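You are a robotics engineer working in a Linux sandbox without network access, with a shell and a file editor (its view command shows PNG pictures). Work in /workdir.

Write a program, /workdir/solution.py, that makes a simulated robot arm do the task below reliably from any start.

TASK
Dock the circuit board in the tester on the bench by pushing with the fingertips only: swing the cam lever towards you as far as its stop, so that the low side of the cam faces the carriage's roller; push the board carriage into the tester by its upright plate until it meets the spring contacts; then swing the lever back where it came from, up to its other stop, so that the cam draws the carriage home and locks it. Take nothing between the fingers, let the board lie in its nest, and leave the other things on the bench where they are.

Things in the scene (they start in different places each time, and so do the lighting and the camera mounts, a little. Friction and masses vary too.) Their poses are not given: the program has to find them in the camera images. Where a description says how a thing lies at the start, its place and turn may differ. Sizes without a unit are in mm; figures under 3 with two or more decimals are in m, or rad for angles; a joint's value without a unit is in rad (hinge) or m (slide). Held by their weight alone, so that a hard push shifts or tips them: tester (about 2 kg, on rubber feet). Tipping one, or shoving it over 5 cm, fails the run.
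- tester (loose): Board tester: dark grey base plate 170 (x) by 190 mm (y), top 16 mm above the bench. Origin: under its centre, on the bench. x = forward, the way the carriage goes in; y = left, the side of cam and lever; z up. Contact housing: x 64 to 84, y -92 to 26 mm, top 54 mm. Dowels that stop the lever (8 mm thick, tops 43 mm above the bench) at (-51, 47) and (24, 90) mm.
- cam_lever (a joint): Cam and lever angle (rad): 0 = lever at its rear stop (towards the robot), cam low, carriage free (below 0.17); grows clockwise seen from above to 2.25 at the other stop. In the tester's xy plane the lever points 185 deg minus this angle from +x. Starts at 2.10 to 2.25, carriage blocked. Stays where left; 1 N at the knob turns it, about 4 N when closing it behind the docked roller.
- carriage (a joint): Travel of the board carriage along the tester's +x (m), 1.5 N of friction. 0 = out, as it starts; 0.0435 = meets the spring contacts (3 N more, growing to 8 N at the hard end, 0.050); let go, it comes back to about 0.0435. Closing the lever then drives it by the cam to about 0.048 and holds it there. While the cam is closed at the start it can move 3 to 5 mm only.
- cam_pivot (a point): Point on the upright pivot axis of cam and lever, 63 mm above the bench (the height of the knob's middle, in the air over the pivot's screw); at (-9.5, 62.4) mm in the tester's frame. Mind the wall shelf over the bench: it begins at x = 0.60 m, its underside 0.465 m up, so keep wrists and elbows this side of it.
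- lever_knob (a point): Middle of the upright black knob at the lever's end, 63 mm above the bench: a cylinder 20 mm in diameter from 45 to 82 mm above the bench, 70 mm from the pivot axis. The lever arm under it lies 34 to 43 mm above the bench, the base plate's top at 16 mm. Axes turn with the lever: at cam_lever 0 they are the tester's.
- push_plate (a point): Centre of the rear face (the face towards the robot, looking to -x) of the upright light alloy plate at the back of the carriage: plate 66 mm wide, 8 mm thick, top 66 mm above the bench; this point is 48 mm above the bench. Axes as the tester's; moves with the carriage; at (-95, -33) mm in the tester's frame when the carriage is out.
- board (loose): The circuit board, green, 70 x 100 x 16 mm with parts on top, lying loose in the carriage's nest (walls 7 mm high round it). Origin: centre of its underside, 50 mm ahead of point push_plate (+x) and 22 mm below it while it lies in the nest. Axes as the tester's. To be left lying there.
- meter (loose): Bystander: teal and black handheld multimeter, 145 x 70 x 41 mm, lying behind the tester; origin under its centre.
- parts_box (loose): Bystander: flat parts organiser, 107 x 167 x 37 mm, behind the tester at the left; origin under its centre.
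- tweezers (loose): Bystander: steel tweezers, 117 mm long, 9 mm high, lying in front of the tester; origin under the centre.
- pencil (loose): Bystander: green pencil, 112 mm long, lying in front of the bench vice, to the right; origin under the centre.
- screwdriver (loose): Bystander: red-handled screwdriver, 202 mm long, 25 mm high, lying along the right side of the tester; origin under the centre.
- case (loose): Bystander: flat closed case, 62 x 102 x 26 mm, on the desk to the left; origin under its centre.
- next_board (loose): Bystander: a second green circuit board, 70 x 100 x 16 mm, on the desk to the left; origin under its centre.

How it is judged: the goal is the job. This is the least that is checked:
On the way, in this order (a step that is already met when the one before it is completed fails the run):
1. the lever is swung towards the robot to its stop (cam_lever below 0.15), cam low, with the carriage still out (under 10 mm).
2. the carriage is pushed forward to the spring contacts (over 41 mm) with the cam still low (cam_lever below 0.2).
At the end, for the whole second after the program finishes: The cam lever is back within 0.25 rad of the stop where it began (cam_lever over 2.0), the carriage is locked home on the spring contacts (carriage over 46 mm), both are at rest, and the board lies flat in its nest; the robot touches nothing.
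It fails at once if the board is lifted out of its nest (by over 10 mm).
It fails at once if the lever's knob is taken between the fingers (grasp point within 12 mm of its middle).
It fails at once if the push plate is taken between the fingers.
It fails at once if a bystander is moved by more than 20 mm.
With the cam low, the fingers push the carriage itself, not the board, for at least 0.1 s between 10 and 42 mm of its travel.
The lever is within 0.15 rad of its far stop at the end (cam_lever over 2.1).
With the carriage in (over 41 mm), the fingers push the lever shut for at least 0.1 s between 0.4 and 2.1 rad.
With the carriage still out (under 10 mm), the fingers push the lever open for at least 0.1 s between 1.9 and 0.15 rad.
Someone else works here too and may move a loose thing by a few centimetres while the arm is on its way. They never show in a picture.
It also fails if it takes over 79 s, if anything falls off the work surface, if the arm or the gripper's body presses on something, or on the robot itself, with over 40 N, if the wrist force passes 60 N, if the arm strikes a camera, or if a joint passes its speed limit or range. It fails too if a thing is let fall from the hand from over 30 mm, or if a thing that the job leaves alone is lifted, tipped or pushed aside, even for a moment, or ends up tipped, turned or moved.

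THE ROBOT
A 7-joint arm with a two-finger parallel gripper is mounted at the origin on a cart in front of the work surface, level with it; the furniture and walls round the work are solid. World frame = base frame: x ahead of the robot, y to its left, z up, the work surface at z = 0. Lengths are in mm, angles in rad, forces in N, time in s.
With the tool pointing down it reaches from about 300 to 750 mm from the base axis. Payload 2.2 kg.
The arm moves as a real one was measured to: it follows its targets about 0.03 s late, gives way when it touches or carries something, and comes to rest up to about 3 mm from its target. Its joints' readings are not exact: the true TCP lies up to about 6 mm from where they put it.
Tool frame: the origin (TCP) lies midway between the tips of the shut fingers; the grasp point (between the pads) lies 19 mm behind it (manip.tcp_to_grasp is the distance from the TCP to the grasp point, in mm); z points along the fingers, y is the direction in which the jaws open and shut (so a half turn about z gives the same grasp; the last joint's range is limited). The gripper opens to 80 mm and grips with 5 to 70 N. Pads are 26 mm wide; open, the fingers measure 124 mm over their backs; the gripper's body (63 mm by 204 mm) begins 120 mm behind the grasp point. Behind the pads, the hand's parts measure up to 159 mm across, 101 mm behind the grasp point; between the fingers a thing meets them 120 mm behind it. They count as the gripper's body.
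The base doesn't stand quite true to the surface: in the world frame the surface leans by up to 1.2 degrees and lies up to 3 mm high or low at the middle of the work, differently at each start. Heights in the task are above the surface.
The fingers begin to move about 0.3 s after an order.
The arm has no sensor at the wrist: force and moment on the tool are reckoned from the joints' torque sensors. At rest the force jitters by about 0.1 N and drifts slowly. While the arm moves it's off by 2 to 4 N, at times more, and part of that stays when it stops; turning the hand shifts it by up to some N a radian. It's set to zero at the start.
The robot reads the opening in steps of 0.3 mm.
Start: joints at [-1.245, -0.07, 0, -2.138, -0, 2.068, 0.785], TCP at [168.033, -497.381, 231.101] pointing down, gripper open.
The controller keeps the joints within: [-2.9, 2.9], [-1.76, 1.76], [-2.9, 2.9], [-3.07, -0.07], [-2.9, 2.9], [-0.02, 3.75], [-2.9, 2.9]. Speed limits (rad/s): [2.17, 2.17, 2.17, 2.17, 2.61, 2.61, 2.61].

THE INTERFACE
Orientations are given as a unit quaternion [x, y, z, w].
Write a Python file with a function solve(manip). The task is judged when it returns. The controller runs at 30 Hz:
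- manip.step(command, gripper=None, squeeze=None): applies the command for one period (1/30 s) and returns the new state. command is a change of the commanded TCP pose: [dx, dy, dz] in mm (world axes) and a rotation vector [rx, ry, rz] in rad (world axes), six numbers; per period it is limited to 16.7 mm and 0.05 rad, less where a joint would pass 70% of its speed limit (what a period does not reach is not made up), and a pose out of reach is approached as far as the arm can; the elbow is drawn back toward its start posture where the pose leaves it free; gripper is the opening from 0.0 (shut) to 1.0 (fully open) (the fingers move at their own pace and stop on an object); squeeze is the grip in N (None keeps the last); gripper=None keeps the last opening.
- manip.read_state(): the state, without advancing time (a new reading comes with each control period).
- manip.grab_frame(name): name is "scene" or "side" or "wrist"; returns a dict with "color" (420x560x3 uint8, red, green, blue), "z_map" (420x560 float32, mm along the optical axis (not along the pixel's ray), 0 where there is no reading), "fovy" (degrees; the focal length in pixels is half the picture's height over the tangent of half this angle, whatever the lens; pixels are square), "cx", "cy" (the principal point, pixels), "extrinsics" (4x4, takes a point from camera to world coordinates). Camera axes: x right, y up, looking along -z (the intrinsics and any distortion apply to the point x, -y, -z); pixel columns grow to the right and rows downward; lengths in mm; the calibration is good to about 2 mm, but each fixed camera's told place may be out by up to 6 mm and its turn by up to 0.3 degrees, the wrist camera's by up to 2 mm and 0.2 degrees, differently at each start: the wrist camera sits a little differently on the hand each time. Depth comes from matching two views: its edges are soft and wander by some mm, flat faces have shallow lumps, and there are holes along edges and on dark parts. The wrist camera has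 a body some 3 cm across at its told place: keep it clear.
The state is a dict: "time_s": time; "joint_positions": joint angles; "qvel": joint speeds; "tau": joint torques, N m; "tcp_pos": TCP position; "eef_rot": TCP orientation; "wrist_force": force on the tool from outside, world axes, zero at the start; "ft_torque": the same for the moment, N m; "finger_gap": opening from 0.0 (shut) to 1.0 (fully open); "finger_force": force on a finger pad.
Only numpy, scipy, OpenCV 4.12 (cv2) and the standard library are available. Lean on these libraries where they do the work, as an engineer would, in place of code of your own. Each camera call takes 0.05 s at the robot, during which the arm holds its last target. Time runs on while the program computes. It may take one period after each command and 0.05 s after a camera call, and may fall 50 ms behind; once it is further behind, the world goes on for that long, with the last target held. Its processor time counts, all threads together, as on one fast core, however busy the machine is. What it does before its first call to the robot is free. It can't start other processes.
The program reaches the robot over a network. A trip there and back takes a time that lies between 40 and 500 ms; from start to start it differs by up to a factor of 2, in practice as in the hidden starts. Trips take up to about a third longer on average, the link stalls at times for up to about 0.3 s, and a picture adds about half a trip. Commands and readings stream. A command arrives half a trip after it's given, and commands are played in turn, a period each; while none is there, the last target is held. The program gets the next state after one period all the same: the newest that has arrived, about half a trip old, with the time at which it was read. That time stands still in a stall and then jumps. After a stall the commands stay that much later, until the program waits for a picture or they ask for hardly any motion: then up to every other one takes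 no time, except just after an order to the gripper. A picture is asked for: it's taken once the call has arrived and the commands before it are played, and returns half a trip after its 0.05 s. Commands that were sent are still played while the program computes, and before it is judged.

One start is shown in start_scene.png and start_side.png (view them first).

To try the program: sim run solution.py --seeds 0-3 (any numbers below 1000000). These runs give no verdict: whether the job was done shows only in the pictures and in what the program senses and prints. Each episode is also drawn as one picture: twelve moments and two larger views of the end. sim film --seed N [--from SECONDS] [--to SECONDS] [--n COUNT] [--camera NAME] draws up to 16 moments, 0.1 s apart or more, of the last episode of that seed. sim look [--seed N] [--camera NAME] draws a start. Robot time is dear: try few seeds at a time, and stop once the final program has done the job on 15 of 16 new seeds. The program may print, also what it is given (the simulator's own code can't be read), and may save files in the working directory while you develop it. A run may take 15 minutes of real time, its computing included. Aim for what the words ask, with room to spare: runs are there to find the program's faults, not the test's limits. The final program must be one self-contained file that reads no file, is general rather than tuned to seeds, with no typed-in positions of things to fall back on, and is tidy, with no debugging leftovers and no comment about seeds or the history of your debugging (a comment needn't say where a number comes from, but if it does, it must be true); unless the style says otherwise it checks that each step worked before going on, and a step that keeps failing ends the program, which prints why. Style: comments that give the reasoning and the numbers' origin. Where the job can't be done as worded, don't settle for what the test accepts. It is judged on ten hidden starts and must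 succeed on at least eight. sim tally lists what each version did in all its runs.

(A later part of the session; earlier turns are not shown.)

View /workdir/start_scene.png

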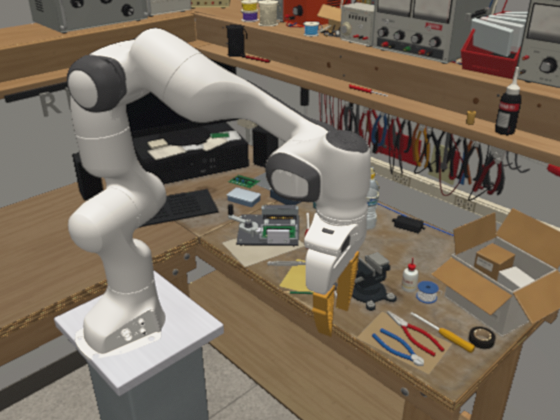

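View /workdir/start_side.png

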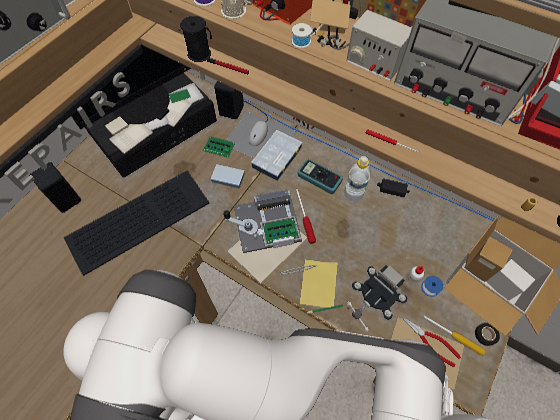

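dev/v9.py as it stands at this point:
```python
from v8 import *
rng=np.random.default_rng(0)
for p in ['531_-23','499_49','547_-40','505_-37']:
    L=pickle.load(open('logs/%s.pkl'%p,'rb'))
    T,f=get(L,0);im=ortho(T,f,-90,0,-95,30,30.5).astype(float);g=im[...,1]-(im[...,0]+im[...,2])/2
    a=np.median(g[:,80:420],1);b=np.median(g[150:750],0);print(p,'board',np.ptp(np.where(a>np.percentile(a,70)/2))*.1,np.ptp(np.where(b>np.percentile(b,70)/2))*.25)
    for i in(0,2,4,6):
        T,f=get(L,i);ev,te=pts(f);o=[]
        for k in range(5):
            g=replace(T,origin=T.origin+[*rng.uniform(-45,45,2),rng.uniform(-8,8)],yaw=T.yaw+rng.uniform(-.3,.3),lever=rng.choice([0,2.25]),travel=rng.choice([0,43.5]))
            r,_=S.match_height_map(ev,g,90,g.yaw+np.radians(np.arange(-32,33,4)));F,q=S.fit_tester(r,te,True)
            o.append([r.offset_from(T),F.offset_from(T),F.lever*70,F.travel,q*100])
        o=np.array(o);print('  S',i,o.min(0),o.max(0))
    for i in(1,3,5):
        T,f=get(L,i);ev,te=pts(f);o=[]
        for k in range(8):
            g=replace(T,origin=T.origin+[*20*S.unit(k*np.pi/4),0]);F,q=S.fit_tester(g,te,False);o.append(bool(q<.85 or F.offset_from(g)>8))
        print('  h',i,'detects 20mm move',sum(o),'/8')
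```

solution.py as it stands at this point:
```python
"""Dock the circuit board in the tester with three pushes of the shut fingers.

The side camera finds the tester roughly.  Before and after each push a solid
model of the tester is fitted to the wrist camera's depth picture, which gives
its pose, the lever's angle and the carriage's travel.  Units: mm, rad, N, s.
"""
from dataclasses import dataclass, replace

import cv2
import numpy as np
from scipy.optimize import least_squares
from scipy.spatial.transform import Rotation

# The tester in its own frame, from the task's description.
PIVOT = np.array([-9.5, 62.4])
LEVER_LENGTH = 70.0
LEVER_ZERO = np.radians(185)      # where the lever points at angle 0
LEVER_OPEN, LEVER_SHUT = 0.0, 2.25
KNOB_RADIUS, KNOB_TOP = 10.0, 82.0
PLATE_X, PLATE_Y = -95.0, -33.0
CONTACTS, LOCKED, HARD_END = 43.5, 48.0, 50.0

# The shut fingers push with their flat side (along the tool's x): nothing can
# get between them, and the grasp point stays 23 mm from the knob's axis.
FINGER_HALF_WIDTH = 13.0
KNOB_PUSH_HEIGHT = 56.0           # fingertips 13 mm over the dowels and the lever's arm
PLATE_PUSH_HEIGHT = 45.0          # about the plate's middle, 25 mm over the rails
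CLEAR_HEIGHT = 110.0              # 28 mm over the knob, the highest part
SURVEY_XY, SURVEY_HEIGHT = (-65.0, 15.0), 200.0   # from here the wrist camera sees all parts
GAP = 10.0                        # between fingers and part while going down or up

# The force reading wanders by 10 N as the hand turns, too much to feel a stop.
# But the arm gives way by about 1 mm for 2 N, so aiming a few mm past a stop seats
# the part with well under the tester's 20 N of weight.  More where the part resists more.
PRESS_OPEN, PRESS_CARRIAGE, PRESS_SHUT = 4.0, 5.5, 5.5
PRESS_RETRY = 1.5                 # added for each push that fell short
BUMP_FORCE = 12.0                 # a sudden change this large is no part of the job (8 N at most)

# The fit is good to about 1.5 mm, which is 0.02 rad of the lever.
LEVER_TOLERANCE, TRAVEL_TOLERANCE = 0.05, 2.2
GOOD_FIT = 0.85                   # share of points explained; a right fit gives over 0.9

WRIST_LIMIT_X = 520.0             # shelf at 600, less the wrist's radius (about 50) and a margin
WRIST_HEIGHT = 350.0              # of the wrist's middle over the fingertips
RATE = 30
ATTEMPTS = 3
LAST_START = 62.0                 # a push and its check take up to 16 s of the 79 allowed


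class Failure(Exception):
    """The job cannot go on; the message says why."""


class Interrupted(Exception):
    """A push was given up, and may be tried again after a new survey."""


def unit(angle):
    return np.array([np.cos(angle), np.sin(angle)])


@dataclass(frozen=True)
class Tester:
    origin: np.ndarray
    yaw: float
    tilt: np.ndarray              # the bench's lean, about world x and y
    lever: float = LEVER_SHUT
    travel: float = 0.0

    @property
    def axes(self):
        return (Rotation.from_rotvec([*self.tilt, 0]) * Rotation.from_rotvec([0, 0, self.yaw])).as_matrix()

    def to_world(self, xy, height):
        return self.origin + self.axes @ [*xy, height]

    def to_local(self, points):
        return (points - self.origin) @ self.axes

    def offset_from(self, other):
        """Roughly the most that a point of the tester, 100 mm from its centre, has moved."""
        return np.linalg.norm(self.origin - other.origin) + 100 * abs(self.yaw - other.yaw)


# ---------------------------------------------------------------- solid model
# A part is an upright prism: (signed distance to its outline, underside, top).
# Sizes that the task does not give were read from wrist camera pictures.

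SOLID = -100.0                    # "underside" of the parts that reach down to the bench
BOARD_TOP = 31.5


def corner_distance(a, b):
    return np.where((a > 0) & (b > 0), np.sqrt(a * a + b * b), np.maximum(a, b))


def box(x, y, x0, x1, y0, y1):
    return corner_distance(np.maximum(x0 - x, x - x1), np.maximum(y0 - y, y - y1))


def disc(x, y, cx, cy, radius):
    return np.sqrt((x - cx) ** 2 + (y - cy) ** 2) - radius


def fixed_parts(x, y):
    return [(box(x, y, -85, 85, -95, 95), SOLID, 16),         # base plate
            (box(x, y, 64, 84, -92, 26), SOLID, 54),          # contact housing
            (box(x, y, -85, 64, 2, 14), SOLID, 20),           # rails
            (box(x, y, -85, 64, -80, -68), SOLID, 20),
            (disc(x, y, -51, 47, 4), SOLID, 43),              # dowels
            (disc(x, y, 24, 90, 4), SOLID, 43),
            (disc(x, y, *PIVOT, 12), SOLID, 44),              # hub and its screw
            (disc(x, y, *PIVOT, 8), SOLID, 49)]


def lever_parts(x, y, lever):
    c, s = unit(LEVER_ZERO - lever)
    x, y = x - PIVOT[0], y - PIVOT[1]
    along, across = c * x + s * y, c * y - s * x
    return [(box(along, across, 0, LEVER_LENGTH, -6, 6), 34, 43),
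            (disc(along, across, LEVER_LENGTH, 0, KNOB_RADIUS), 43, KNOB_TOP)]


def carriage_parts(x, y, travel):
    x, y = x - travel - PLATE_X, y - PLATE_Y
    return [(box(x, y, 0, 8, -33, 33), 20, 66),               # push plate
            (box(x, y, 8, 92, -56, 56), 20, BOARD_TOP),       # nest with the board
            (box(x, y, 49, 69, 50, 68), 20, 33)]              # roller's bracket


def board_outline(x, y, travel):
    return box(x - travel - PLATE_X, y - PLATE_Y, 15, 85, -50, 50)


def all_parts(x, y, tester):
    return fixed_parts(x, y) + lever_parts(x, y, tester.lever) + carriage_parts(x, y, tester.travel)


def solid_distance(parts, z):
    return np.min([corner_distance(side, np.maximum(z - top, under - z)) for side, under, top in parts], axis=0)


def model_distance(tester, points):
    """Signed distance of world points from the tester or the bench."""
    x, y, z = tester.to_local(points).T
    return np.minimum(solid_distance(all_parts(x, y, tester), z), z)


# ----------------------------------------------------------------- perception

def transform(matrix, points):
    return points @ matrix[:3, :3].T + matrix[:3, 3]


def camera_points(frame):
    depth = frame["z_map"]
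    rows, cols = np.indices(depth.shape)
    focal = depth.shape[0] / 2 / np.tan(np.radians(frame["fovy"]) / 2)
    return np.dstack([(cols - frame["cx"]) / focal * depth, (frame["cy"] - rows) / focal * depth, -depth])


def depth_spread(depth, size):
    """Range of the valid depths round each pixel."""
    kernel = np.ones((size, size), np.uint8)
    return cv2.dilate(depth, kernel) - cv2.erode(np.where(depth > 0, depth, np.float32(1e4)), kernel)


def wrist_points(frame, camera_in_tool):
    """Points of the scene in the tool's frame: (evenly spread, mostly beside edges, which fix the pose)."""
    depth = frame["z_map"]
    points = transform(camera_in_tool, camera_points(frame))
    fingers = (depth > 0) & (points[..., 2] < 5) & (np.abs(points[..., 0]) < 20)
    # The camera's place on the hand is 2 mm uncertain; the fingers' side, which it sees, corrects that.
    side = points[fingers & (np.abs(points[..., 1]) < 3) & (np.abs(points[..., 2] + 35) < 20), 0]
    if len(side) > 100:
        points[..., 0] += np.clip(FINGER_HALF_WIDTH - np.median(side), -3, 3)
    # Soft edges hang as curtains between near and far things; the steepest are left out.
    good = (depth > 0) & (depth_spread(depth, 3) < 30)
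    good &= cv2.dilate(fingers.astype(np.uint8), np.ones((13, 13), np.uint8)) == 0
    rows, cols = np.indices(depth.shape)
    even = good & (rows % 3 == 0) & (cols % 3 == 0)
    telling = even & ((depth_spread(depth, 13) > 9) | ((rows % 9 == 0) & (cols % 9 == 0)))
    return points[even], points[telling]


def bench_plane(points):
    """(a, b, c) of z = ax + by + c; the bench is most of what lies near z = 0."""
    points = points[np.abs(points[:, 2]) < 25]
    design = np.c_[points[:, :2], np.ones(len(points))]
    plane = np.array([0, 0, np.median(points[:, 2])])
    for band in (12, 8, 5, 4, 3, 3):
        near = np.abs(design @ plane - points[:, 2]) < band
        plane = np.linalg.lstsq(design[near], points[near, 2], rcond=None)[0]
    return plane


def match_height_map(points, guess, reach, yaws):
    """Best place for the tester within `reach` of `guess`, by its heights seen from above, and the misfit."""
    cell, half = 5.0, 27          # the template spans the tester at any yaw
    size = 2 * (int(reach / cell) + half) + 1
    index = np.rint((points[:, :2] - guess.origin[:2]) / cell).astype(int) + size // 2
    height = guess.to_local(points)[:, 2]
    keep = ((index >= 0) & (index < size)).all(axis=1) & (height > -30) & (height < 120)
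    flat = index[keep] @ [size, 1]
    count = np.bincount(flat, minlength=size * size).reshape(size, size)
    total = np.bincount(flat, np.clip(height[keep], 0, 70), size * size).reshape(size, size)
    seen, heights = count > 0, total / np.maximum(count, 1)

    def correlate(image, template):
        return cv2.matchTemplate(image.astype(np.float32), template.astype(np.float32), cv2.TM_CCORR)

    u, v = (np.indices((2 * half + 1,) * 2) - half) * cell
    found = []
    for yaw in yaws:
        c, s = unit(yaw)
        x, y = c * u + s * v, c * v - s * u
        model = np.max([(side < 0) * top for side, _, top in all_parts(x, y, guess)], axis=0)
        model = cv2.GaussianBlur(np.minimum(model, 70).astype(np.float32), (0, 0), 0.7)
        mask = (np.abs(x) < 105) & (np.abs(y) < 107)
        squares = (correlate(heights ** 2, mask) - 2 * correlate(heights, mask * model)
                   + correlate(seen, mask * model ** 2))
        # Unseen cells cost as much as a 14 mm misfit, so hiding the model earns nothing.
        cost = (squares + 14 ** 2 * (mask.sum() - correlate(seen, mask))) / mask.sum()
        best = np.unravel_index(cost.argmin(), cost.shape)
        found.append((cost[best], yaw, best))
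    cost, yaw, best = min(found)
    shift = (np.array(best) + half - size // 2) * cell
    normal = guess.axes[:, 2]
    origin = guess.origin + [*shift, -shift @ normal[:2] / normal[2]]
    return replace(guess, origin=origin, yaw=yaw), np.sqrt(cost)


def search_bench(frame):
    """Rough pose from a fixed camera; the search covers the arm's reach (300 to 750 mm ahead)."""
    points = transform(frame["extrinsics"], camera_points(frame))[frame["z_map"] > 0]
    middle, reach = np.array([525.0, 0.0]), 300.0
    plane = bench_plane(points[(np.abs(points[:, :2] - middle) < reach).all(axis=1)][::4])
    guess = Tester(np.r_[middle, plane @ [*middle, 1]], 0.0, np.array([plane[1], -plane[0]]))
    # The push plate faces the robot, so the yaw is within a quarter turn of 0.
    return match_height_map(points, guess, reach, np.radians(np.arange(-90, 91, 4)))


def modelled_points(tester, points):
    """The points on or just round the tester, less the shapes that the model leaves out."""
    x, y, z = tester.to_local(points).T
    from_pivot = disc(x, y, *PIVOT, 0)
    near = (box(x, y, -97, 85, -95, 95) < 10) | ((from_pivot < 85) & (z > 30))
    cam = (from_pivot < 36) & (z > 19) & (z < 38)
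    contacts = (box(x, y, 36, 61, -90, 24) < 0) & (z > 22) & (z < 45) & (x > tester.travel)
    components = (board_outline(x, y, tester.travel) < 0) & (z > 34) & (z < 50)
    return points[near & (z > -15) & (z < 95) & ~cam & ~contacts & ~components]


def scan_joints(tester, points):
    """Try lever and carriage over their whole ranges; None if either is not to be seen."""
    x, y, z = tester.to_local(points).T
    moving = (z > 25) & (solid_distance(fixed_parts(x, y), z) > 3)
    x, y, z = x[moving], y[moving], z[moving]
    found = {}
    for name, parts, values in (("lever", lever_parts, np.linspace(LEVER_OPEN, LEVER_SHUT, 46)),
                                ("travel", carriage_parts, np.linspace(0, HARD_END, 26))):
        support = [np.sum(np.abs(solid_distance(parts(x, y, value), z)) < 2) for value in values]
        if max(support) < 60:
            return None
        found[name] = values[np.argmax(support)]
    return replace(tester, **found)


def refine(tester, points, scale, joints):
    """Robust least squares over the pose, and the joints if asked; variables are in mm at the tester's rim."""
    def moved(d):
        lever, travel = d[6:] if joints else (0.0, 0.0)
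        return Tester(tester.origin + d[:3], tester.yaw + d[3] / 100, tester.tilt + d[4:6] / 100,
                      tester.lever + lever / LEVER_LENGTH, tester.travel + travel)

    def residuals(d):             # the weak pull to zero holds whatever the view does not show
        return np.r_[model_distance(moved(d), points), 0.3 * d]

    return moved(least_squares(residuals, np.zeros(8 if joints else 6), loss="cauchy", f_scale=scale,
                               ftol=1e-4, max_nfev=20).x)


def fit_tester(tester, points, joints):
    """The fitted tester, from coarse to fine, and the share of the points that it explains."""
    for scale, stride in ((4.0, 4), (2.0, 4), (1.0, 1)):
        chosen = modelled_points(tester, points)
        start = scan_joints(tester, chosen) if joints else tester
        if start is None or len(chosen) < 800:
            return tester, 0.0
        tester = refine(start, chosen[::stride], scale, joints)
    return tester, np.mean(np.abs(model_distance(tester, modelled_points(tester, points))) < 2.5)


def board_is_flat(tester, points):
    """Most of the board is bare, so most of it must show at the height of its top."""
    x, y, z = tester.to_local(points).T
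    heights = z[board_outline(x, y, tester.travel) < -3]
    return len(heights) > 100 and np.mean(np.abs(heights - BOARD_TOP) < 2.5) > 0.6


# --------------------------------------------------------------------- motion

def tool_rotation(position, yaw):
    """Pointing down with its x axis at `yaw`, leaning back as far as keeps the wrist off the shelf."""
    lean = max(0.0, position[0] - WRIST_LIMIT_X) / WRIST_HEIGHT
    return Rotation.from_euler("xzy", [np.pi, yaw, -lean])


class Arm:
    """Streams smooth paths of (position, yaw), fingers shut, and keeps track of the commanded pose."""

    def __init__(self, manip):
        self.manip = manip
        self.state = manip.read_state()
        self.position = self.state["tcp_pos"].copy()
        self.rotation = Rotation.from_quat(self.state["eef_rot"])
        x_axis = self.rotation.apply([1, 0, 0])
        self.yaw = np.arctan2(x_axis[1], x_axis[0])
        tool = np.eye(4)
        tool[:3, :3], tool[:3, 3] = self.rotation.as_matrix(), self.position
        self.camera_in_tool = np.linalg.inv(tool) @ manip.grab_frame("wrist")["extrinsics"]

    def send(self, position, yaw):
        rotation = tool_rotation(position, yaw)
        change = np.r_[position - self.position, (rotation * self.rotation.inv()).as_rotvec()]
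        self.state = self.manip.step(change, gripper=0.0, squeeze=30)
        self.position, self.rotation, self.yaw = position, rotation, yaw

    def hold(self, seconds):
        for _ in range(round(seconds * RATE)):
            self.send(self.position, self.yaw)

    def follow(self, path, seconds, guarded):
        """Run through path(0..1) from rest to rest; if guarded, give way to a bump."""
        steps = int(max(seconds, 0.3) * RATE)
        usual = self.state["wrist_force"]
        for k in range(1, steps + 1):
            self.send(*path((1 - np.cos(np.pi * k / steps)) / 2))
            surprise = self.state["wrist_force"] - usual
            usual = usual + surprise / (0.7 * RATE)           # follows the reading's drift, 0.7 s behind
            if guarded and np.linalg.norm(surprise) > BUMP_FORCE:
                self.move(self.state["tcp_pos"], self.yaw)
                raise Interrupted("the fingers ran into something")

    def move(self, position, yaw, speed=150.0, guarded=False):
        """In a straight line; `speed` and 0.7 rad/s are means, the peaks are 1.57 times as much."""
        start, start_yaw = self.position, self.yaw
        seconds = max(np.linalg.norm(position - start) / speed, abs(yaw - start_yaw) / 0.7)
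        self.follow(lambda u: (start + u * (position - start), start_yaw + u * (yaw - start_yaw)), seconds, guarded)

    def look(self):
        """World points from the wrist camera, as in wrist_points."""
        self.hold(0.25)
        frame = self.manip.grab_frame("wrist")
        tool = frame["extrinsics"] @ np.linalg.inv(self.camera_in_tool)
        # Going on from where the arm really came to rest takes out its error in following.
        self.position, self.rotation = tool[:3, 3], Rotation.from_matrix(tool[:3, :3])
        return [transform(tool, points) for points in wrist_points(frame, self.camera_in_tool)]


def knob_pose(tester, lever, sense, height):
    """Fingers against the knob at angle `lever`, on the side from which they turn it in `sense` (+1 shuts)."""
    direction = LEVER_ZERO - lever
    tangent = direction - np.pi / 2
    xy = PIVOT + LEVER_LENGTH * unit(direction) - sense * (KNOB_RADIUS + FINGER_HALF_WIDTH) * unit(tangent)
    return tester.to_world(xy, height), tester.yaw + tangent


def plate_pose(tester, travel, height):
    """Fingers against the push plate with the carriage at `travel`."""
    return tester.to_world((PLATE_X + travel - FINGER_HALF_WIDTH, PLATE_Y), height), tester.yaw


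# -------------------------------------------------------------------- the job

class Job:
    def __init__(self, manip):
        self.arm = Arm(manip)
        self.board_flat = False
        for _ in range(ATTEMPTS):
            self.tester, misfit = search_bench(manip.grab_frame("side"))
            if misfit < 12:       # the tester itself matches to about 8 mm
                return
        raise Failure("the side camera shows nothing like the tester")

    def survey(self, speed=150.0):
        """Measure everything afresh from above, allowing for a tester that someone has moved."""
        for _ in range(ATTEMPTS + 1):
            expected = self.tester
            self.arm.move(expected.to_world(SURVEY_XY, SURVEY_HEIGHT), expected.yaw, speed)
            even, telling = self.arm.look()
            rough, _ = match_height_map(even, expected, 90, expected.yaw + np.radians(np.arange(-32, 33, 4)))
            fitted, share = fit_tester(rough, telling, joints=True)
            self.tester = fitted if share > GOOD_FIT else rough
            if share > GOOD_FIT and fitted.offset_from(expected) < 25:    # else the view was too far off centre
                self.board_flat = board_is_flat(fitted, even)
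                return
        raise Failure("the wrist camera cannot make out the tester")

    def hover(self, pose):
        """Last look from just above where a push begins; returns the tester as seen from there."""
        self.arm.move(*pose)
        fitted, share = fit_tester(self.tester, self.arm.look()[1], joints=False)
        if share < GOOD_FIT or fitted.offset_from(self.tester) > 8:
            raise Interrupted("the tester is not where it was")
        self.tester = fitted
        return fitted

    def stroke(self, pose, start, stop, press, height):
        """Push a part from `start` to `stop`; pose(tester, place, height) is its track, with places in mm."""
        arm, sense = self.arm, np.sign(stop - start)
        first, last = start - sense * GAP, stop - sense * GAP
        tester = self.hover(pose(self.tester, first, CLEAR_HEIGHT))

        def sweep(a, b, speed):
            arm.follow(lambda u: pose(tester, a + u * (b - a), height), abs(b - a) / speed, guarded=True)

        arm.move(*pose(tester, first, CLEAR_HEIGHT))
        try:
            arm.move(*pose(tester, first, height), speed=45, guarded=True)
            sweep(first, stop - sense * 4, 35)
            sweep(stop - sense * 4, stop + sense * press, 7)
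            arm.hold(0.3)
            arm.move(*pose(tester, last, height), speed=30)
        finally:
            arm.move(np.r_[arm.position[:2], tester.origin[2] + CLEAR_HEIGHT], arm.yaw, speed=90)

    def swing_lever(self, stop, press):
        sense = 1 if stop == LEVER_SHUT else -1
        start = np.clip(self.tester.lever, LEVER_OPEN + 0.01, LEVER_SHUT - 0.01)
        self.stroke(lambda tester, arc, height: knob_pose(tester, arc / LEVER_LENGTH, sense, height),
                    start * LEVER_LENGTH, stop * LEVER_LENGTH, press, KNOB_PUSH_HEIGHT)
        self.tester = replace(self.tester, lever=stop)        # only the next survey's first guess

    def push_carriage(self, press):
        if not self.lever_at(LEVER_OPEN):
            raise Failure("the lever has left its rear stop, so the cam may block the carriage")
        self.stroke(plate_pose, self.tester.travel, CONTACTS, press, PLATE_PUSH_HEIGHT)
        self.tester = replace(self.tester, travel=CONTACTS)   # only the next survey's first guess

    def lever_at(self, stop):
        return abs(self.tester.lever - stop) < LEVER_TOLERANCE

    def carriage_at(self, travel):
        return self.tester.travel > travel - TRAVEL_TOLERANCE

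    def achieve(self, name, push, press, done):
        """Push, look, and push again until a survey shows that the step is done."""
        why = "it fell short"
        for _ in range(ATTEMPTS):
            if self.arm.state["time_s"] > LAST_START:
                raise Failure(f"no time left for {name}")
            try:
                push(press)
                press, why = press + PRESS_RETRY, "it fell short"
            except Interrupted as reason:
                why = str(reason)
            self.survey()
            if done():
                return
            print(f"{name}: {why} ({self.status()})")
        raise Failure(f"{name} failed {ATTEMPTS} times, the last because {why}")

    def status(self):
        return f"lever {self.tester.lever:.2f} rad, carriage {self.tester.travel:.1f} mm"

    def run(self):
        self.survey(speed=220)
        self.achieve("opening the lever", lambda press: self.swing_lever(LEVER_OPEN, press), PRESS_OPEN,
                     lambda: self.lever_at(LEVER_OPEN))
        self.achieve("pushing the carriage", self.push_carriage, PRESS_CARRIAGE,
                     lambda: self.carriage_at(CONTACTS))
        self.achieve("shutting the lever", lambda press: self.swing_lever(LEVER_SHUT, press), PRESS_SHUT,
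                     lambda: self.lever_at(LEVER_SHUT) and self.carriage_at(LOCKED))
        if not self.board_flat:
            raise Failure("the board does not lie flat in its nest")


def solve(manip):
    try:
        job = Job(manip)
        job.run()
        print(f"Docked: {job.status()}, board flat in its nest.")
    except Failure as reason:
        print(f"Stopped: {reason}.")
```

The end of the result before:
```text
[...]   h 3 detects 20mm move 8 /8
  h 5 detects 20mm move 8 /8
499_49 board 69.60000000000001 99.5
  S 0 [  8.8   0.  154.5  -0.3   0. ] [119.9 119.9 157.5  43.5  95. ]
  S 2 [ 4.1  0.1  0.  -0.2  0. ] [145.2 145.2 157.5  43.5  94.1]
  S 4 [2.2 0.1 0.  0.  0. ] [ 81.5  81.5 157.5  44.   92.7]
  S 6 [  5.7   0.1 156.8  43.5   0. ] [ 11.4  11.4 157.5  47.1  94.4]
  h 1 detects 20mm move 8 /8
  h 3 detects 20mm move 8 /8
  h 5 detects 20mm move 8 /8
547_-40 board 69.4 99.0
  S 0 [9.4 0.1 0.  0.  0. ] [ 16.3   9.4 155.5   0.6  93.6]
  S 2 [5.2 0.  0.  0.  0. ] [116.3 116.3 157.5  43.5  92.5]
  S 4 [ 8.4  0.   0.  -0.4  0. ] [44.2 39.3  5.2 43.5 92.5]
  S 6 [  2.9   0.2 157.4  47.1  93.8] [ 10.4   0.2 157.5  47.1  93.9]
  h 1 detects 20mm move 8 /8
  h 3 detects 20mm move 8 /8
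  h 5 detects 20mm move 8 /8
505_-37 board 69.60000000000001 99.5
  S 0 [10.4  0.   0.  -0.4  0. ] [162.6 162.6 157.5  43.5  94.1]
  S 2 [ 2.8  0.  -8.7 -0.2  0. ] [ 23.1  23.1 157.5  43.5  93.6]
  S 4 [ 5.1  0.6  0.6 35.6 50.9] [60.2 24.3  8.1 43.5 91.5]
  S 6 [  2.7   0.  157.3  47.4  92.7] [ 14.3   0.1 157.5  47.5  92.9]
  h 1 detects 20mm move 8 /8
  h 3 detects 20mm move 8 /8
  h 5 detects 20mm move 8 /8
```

```bash
cd /workdir; python3 - <<'E'
s=open('solution.py').read()
s=s.replace('''    height = guess.to_local(points)[:, 2]
    keep =''','''    height = guess.to_local(points)[:, 2]
    # The cameras differ by up to 12 mm on the bench's height; it is the lowest wide level in view.
    bench = np.percentile(height[np.abs(height) < 20], 30)
    height = height - bench
    keep =''')
s=s.replace('''    for yaw in yaws:
        c, s = unit(yaw)
        x, y = c * u + s * v, c * v - s * u
        model = np.max([(side < 0) * top for side, _, top in all_parts(x, y, guess)], axis=0)
''','''    for yaw, travel in product(yaws, travels):
        c, s = unit(yaw)
        x, y = c * u + s * v, c * v - s * u
        parts = fixed_parts(x, y) + carriage_parts(x, y, travel) + [(disc(x, y, *PIVOT, CAM_RADIUS), SOLID, CAM_TOP)]
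        model = np.max([(side < 0) * top for side, _, top in parts], axis=0)
''')
s=s.replace("guess, reach, yaws):","guess, reach, yaws, travels):").replace("(cost[best], yaw, best)","(cost[best], yaw, travel, best)").replace("cost, yaw, best = min","cost, yaw, travel, best = min")
s=s.replace("[*shift, -shift @ normal[:2] / normal[2]]","[*shift, bench - shift @ normal[:2] / normal[2]]").replace("origin=origin, yaw=yaw), np","origin=origin, yaw=yaw, travel=travel), np")
s=s.replace("np.arange(-90, 91, 4)))","np.arange(-90, 91, 4)), [0.0])")
s=s.replace('''            rough, _ = match_height_map(even, expected, 90, expected.yaw + np.radians(np.arange(-32, 33, 4)))
''','''            yaws = expected.yaw + np.radians(np.arange(-30, 31, 3))
            rough, _ = match_height_map(even, expected, 90, yaws, [0.0, CONTACTS / 2, (CONTACTS + LOCKED) / 2])
''')
s=s.replace("BOARD_TOP = 31.5\n","BOARD_TOP = 31.5\nCAM_RADIUS, CAM_TOP = 28.0, 28.5  # the cam as a plain disc, good for the rough search only\n")
s=s.replace("replace\n\nimport cv2","replace\nfrom itertools import product\n\nimport cv2")
s=s.replace("        self.tester = replace(self.tester, lever=stop)        # only the next survey's first guess\n","").replace("        self.tester = replace(self.tester, travel=CONTACTS)   # only the next survey's first guess\n","")
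s=s.replace("(-65.0, 15.0), 200.0","(-65.0, 15.0), 215.0")
open('solution.py','w').write(s)
E
cd dev; sed -i 's/np.arange(-32,33,4)))/np.arange(-30,31,3)),[0.,21.75,45.75])/; s/rng.uniform(-8,8)/rng.uniform(-12,12)/; s/for i in(1,3,5)/for i in()/' v9.py; OMP_NUM_THREADS=1 python3 v9.py
```

```text
531_-23 board 69.5 99.5
  S 0 [  3.5   0.  149.3  -0.1  94.7] [  6.2   0.1 149.5  -0.1  94.8]
  S 2 [ 2.6  0.   0.8 -0.  94.6] [ 6.2  0.   0.8 -0.  94.6]
  S 4 [ 4.7  0.2 -0.  43.6 93.5] [ 7.4  0.2 -0.  43.6 93.6]
  S 6 [  3.4   0.1 157.1  46.8  95.7] [  5.3   0.1 157.1  46.8  95.7]
499_49 board 69.60000000000001 99.5
  S 0 [  3.    0.  154.5  -0.3  94.9] [  5.8   0.1 154.6  -0.3  95. ]
  S 2 [ 2.   0.   0.6 -0.2 94. ] [ 5.   0.1  0.6 -0.2 94. ]
  S 4 [ 2.9  0.1  0.9 43.9 92.6] [ 8.3  0.2  0.9 44.  92.7]
  S 6 [  2.3   0.1 156.8  47.   94.3] [  6.4   0.1 156.9  47.   94.4]
547_-40 board 69.4 99.0
  S 0 [  3.    0.  155.5   0.6  93.6] [  6.    0.1 155.6   0.6  93.6]
  S 2 [ 1.4  0.   0.6  0.2 92.5] [ 9.   0.1  0.7  0.2 92.6]
  S 4 [ 2.2  0.   0.4 43.5 92.5] [ 6.3  0.1  0.5 43.5 92.5]
  S 6 [  3.1   0.2 157.4  47.1  93.8] [  4.6   0.2 157.5  47.1  93.9]
505_-37 board 69.60000000000001 99.5
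  S 0 [  3.9   0.  155.1  -0.4  94. ] [  8.4   0.1 155.2  -0.4  94.1]
  S 2 [ 5.   0.   0.5 -0.2 93.6] [ 8.6  0.   0.5 -0.2 93.6]
  S 4 [ 3.   0.5  0.6 43.4 91.5] [ 6.8  0.6  0.6 43.4 91.5]
  S 6 [  2.7   0.  157.4  47.4  92.8] [  3.9   0.1 157.5  47.5  93. ]
```

```bash
cd /workdir; cat solution.py dev/hook.py > dev/faultA.py; cat >> dev/faultA.py <<'E'
_sb2=search_bench
def search_bench(f):
    T,e=_sb2(f);return replace(T,origin=T.origin+[35,-40,0],yaw=T.yaw+.2),e
_st=Job.stroke;_n=[0]
def _stroke(s,pose,start,stop,press,height):
    _n[0]+=1
    if _n[0] in(1,3,5): stop=stop-np.sign(stop-start)*14
    _st(s,pose,start,stop,press,height)
Job.stroke=_stroke
E
cat solution.py dev/hook.py > dev/faultB.py; cat >> dev/faultB.py <<'E'
_st=Job.stroke;_n=[0]
def _stroke(s,pose,start,stop,press,height):
    _n[0]+=1
    if _n[0]==1: start=start-25
    _st(s,pose,start,stop,press,height)
Job.stroke=_stroke
E
sim run dev/faultA.py --seeds 6; sim run dev/faultB.py --seeds 7
```

```text
seed 6: ran (69.5 s, 4.62 s of it while the program computed)
  peaks (forces smoothed over 0.04 s; joint_speed as a share of its limit): {'wrist_N': 7.95, 'joint_speed': 0.53}
  printed:
    side [535.  15.   3.] 38 8.8
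    t  3.6 S [524.9  11.6   8. ] yaw 39.1 lever 2.199 travel -0.0 q 0.94
    t  5.0 S [525.   11.7   7.9] yaw 39.2 lever 2.209 travel -0.4 q 0.94
    t  7.0 h [525.7  11.1   7.9] yaw 39.2 lever 2.209 travel -0.4 q 0.95
    t 17.4 S [524.9  11.7   7.9] yaw 39.3 lever 0.149 travel -0.1 q 0.94
    opening the lever: it fell short (lever 0.15 rad, carriage -0.1 mm)
    t 20.1 h [526.2  12.3   7.5] yaw 39.2 lever 0.149 travel -0.1 q 0.97
    t 27.7 S [525.1  11.5   7.9] yaw 39.3 lever 0.003 travel -0.3 q 0.93
    t 29.4 h [526.3  12.1   8.3] yaw 39.3 lever 0.003 travel -0.3 q 0.93
    t 36.1 S [525.1  12.4   8. ] yaw 39.2 lever -0.007 travel 33.0 q 0.93
    pushing the carriage: it fell short (lever -0.01 rad, carriage 33.0 mm)
    t 38.0 h [526.1  12.    8.3] yaw 39.4 lever -0.007 travel 33.0 q 0.93
    t 44.5 S [525.3  12.    8. ] yaw 39.2 lever -0.004 travel 43.9 q 0.91
    t 48.4 h [525.5  12.6   7.4] yaw 39.1 lever -0.004 travel 43.9 q 0.95
    t 58.5 S [525.4  11.4   7.9] yaw 39.2 lever 2.108 travel 47.4 q 0.93
    shutting the lever: it fell short (lever 2.11 rad, carriage 47.4 mm)
    t 60.8 h [525.7  11.3   7.7] yaw 39.0 lever 2.108 travel 47.4 q 0.95
    t 67.3 S [526.2  11.6   7.9] yaw 38.9 lever 2.245 travel 48.1 q 0.93
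    Docked: lever 2.25 rad, carriage 48.1 mm, board flat in its nest.
    /workdir/dev/logs/525_12.pkl
seed 6 drawn, picture: /workdir/pics/film_12_6.png
1 run
seed 7: ran (47.56 s, 2.53 s of it while the program computed)
  peaks (forces smoothed over 0.04 s; joint_speed as a share of its limit): {'wrist_N': 19.53, 'joint_speed': 0.47}
  printed:
    side [525.  45.  -0.] 34 9.0
    t  3.3 S [527.6  41.1   3.3] yaw 32.5 lever 2.137 travel -0.6 q 0.95
    t  5.6 h [528.8  40.9   3.9] yaw 32.4 lever 2.137 travel -0.6 q 0.96
    t  9.0 S [527.4  41.6   3.5] yaw 32.5 lever 2.185 travel -0.6 q 0.94
    opening the lever: the fingers ran into something (lever 2.18 rad, carriage -0.6 mm)
    t 10.9 h [528.7  41.4   4. ] yaw 32.4 lever 2.185 travel -0.6 q 0.96
    t 22.0 S [527.5  41.2   3.6] yaw 32.8 lever 0.009 travel -0.0 q 0.94
    t 24.2 h [528.4  41.4   4. ] yaw 32.5 lever 0.009 travel -0.0 q 0.94
    t 31.4 S [528.   41.    3.6] yaw 32.5 lever 0.016 travel 43.3 q 0.94
    t 34.7 h [528.4  40.8   3.4] yaw 32.5 lever 0.016 travel 43.3 q 0.95
    t 45.1 S [527.3  42.    3.6] yaw 32.6 lever 2.254 travel 46.6 q 0.94
    Docked: lever 2.25 rad, carriage 46.6 mm, board flat in its nest.
    /workdir/dev/logs/528_41.pkl
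seed 7 drawn, picture: /workdir/pics/film_13_7.png
1 run
```

```bash
cd /workdir; python3 - <<'E'
s=open('solution.py').read()
s=s.replace("GOOD_FIT = 0.85  ","GOOD_FIT = 0.8   ")
s=s.replace("LEVER_SHUT - 0.01)\n","LEVER_SHUT - 0.01)   # noise must not put it past a stop\n")
s=s.replace("if misfit < 12:       # the tester itself matches to about 8 mm","if misfit < 12:       # the tester itself matches to 8 or 9 mm")
open('solution.py','w').write(s)
E
cd dev; sed -i 's/for i in()/for i in(1,3,5)/; s/for i in(0,2,4,6)/for i in()/; s/q<.85/q<.8/' v9.py; OMP_NUM_THREADS=1 python3 v9.py | grep detects | sort | uniq -c; cd ..; sim run solution.py --seeds 100-107
```

```text
      4   h 1 detects 20mm move 8 /8
      4   h 3 detects 20mm move 8 /8
      4   h 5 detects 20mm move 8 /8
seed 100: ran (42.37 s, 2.49 s of it while the program computed)
  peaks (forces smoothed over 0.04 s; joint_speed as a share of its limit): {'wrist_N': 5.73, 'joint_speed': 0.56}
  printed:
    Docked: lever 2.26 rad, carriage 47.9 mm, board flat in its nest.
seed 101: ran (42.39 s, 2.61 s of it while the program computed)
  peaks (forces smoothed over 0.04 s; joint_speed as a share of its limit): {'wrist_N': 6.68, 'joint_speed': 0.45}
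  printed:
    Docked: lever 2.24 rad, carriage 46.7 mm, board flat in its nest.
seed 102: ran (42.34 s, 2.65 s of it while the program computed)
  peaks (forces smoothed over 0.04 s; joint_speed as a share of its limit): {'wrist_N': 5.85, 'joint_speed': 0.55}
  printed:
    Docked: lever 2.25 rad, carriage 46.9 mm, board flat in its nest.
seed 103: ran (43.16 s, 2.85 s of it while the program computed)
  peaks (forces smoothed over 0.04 s; joint_speed as a share of its limit): {'wrist_N': 7.06, 'joint_speed': 0.54}
  printed:
    Docked: lever 2.26 rad, carriage 46.5 mm, board flat in its nest.
seed 104: ran (41.86 s, 2.77 s of it while the program computed)
  peaks (forces smoothed over 0.04 s; joint_speed as a share of its limit): {'wrist_N': 5.21, 'joint_speed': 0.57}
  printed:
    Docked: lever 2.25 rad, carriage 48.0 mm, board flat in its nest.
seed 105: ran (42.38 s, 2.77 s of it while the program computed)
  peaks (forces smoothed over 0.04 s; joint_speed as a share of its limit): {'wrist_N': 6.57, 'joint_speed': 0.52}
  printed:
    Docked: lever 2.26 rad, carriage 47.9 mm, board flat in its nest.
seed 106: ran (42.9 s, 2.78 s of it while the program computed)
  peaks (forces smoothed over 0.04 s; joint_speed as a share of its limit): {'wrist_N': 6.45, 'joint_speed': 0.51}
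  printed:
    Docked: lever 2.24 rad, carriage 46.5 mm, board flat in its nest.
seed 107: ran (42.14 s, 2.81 s of it while the program computed)
  peaks (forces smoothed over 0.04 s; joint_speed as a share of its limit): {'wrist_N': 6.42, 'joint_speed': 0.51}
  printed:
    Docked: lever 2.26 rad, carriage 48.2 mm, board flat in its nest.
seed 100 drawn, picture: /workdir/pics/film_21_100.png
seed 101 drawn, picture: /workdir/pics/film_21_101.png
seed 102 drawn, picture: /workdir/pics/film_21_102.png
seed 103 drawn, picture: /workdir/pics/film_21_103.png
seed 104 drawn, picture: /workdir/pics/film_21_104.png
seed 105 drawn, picture: /workdir/pics/film_21_105.png
seed 106 drawn, picture: /workdir/pics/film_21_106.png
seed 107 drawn, picture: /workdir/pics/film_21_107.png
8 run
```

View /workdir/pics/film_21_103.png

```bash
cd /workdir; sim film --seed 103 --from 6 --to 39 --n 16 --camera wrist
```

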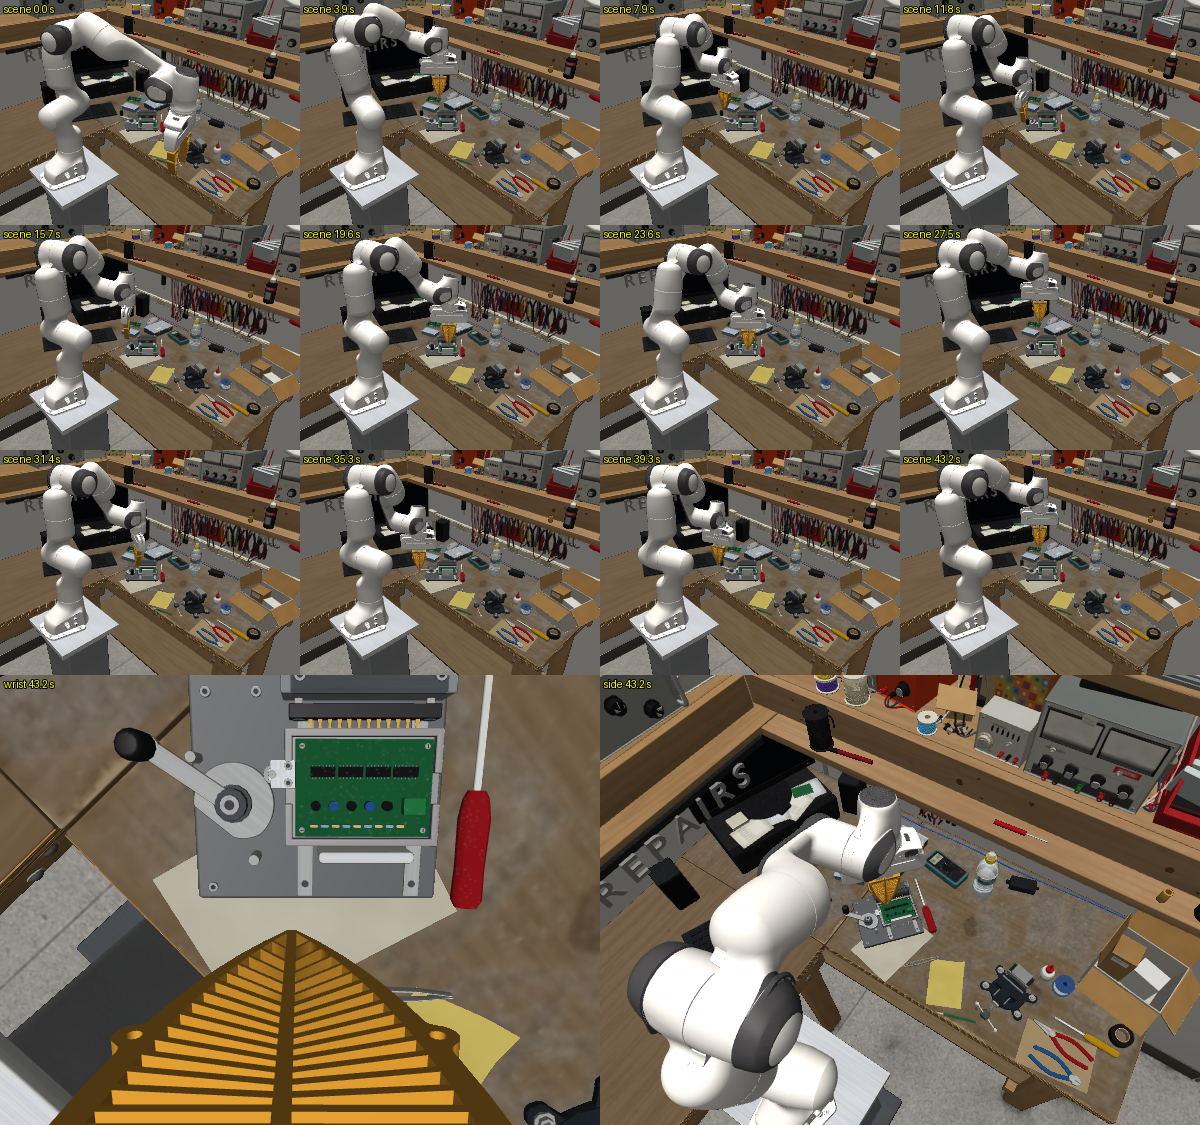

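```text
picture: /workdir/pics/part_0_103.png
```

View /workdir/pics/part_0_103.png

```bash
cd /workdir; sim run solution.py --seeds 108-115 | grep -v drawn; python3 - <<'E'
import cv2,glob,numpy as np
ims=[cv2.resize(cv2.imread(sorted(glob.glob('pics/film_*_%d.png'%s))[-1])[675:975,50:550],None,fx=.9,fy=.9) for s in range(100,116)]
cv2.imwrite('dev/a.png',np.vstack([np.hstack(ims[i:i+4]) for i in range(0,16,4)]))
E
sim tally
```

View /workdir/dev/a.png

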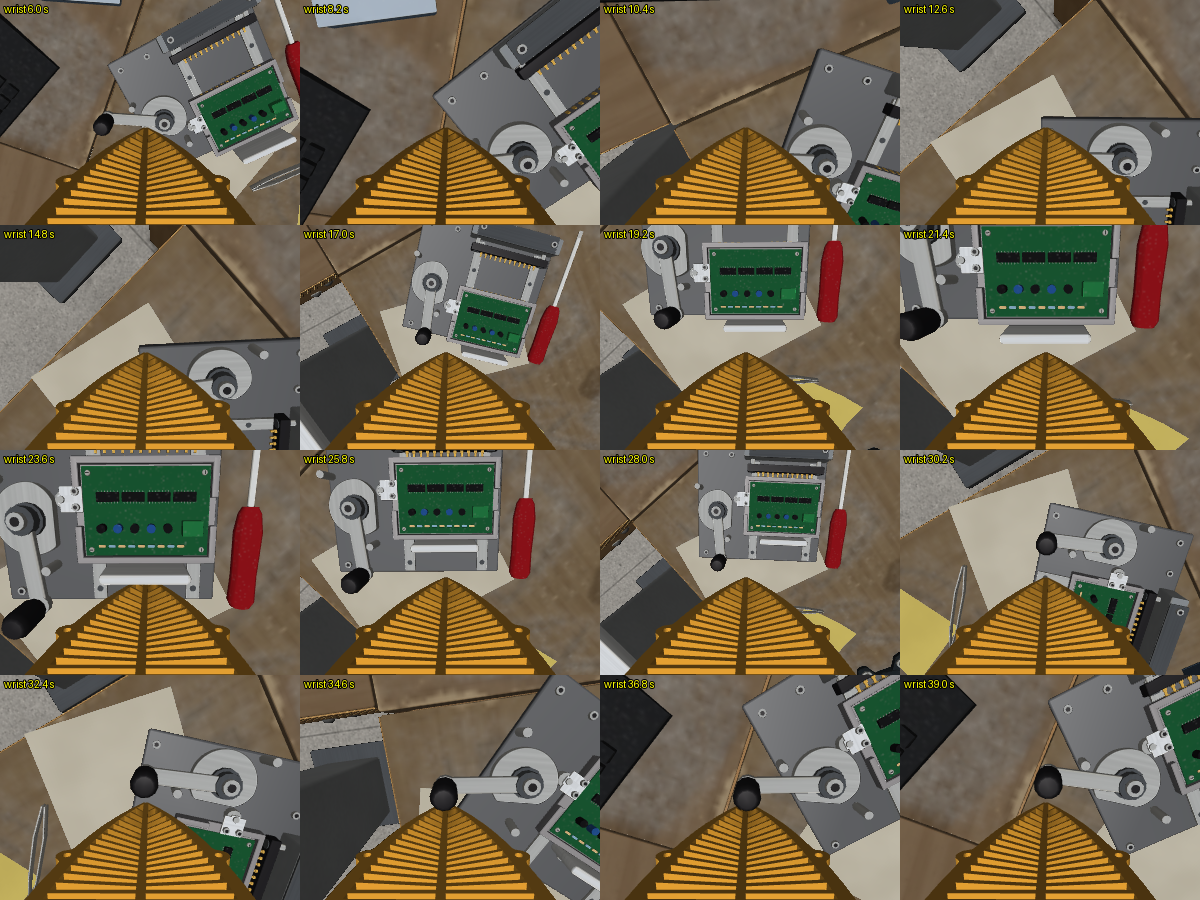

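```text
seed 108: ran (42.18 s, 2.89 s of it while the program computed)
  peaks (forces smoothed over 0.04 s; joint_speed as a share of its limit): {'wrist_N': 6.55, 'joint_speed': 0.51}
  printed:
    Docked: lever 2.24 rad, carriage 46.5 mm, board flat in its nest.
seed 109: ran (42.29 s, 2.85 s of it while the program computed)
  peaks (forces smoothed over 0.04 s; joint_speed as a share of its limit): {'wrist_N': 7.05, 'joint_speed': 0.53}
  printed:
    Docked: lever 2.25 rad, carriage 46.5 mm, board flat in its nest.
seed 110: ran (42.76 s, 2.83 s of it while the program computed)
  peaks (forces smoothed over 0.04 s; joint_speed as a share of its limit): {'wrist_N': 6.54, 'joint_speed': 0.47}
  printed:
    Docked: lever 2.25 rad, carriage 46.5 mm, board flat in its nest.
seed 111: ran (42.65 s, 2.91 s of it while the program computed)
  peaks (forces smoothed over 0.04 s; joint_speed as a share of its limit): {'wrist_N': 6.61, 'joint_speed': 0.52}
  printed:
    Docked: lever 2.24 rad, carriage 46.7 mm, board flat in its nest.
seed 112: ran (42.8 s, 2.78 s of it while the program computed)
  peaks (forces smoothed over 0.04 s; joint_speed as a share of its limit): {'wrist_N': 8.31, 'joint_speed': 0.53}
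  printed:
    Docked: lever 2.24 rad, carriage 46.4 mm, board flat in its nest.
seed 113: ran (42.31 s, 2.77 s of it while the program computed)
  peaks (forces smoothed over 0.04 s; joint_speed as a share of its limit): {'wrist_N': 6.95, 'joint_speed': 0.47}
  printed:
    Docked: lever 2.25 rad, carriage 47.1 mm, board flat in its nest.
seed 114: ran (43.09 s, 2.97 s of it while the program computed)
  peaks (forces smoothed over 0.04 s; joint_speed as a share of its limit): {'wrist_N': 6.32, 'joint_speed': 0.54}
  printed:
    Docked: lever 2.26 rad, carriage 46.7 mm, board flat in its nest.
seed 115: ran (42.6 s, 2.83 s of it while the program computed)
  peaks (forces smoothed over 0.04 s; joint_speed as a share of its limit): {'wrist_N': 5.94, 'joint_speed': 0.52}
  printed:
    Docked: lever 2.25 rad, carriage 47.3 mm, board flat in its nest.
8 run
version 1, dev/p0.py: 3 runs, on seeds 0-2; peak wrist force 0 N, highest fall 0 mm, largest shift of a thing to be left alone 0 mm
version 2, dev/p1.py: 2 runs, on seeds 0-1; peak wrist force 6 N, highest fall 0 mm, largest shift of a thing to be left alone 0 mm
version 3, dev/logged.py: 2 runs, on seeds 0-1; peak wrist force 7 N, highest fall 0 mm, largest shift of a thing to be left alone 0 mm
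version 4, dev/logged.py: 4 runs, on seeds 2-5; peak wrist force 7 N, highest fall 0 mm, largest shift of a thing to be left alone 0 mm
version 5, dev/faultA.py: 1 runs, on seeds 6; peak wrist force 8 N, highest fall 0 mm, largest shift of a thing to be left alone 0 mm
version 6, dev/faultB.py: 1 runs, on seeds 7; peak wrist force 20 N, highest fall 0 mm, largest shift of a thing to be left alone 0 mm
version 7, solution.py as it stands: 16 runs, on seeds 100-115; peak wrist force 8 N, highest fall 0 mm, largest shift of a thing to be left alone 0 mm
```

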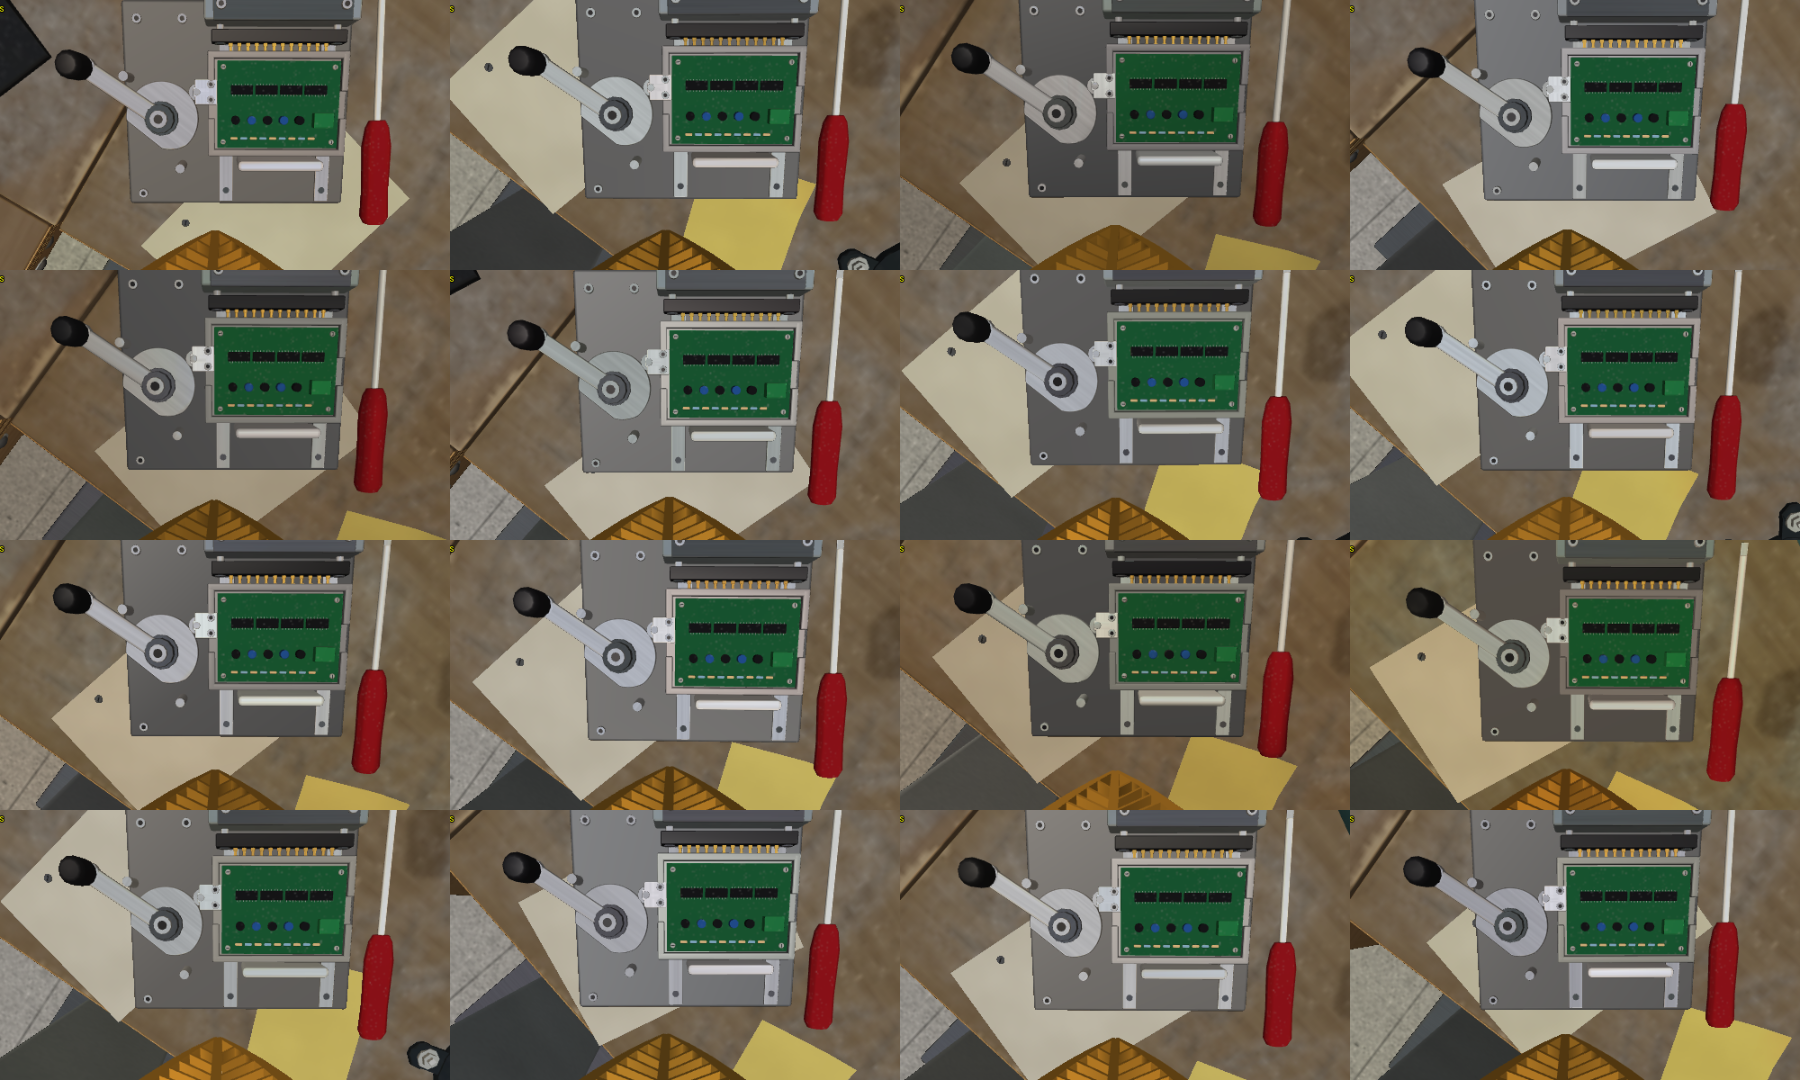

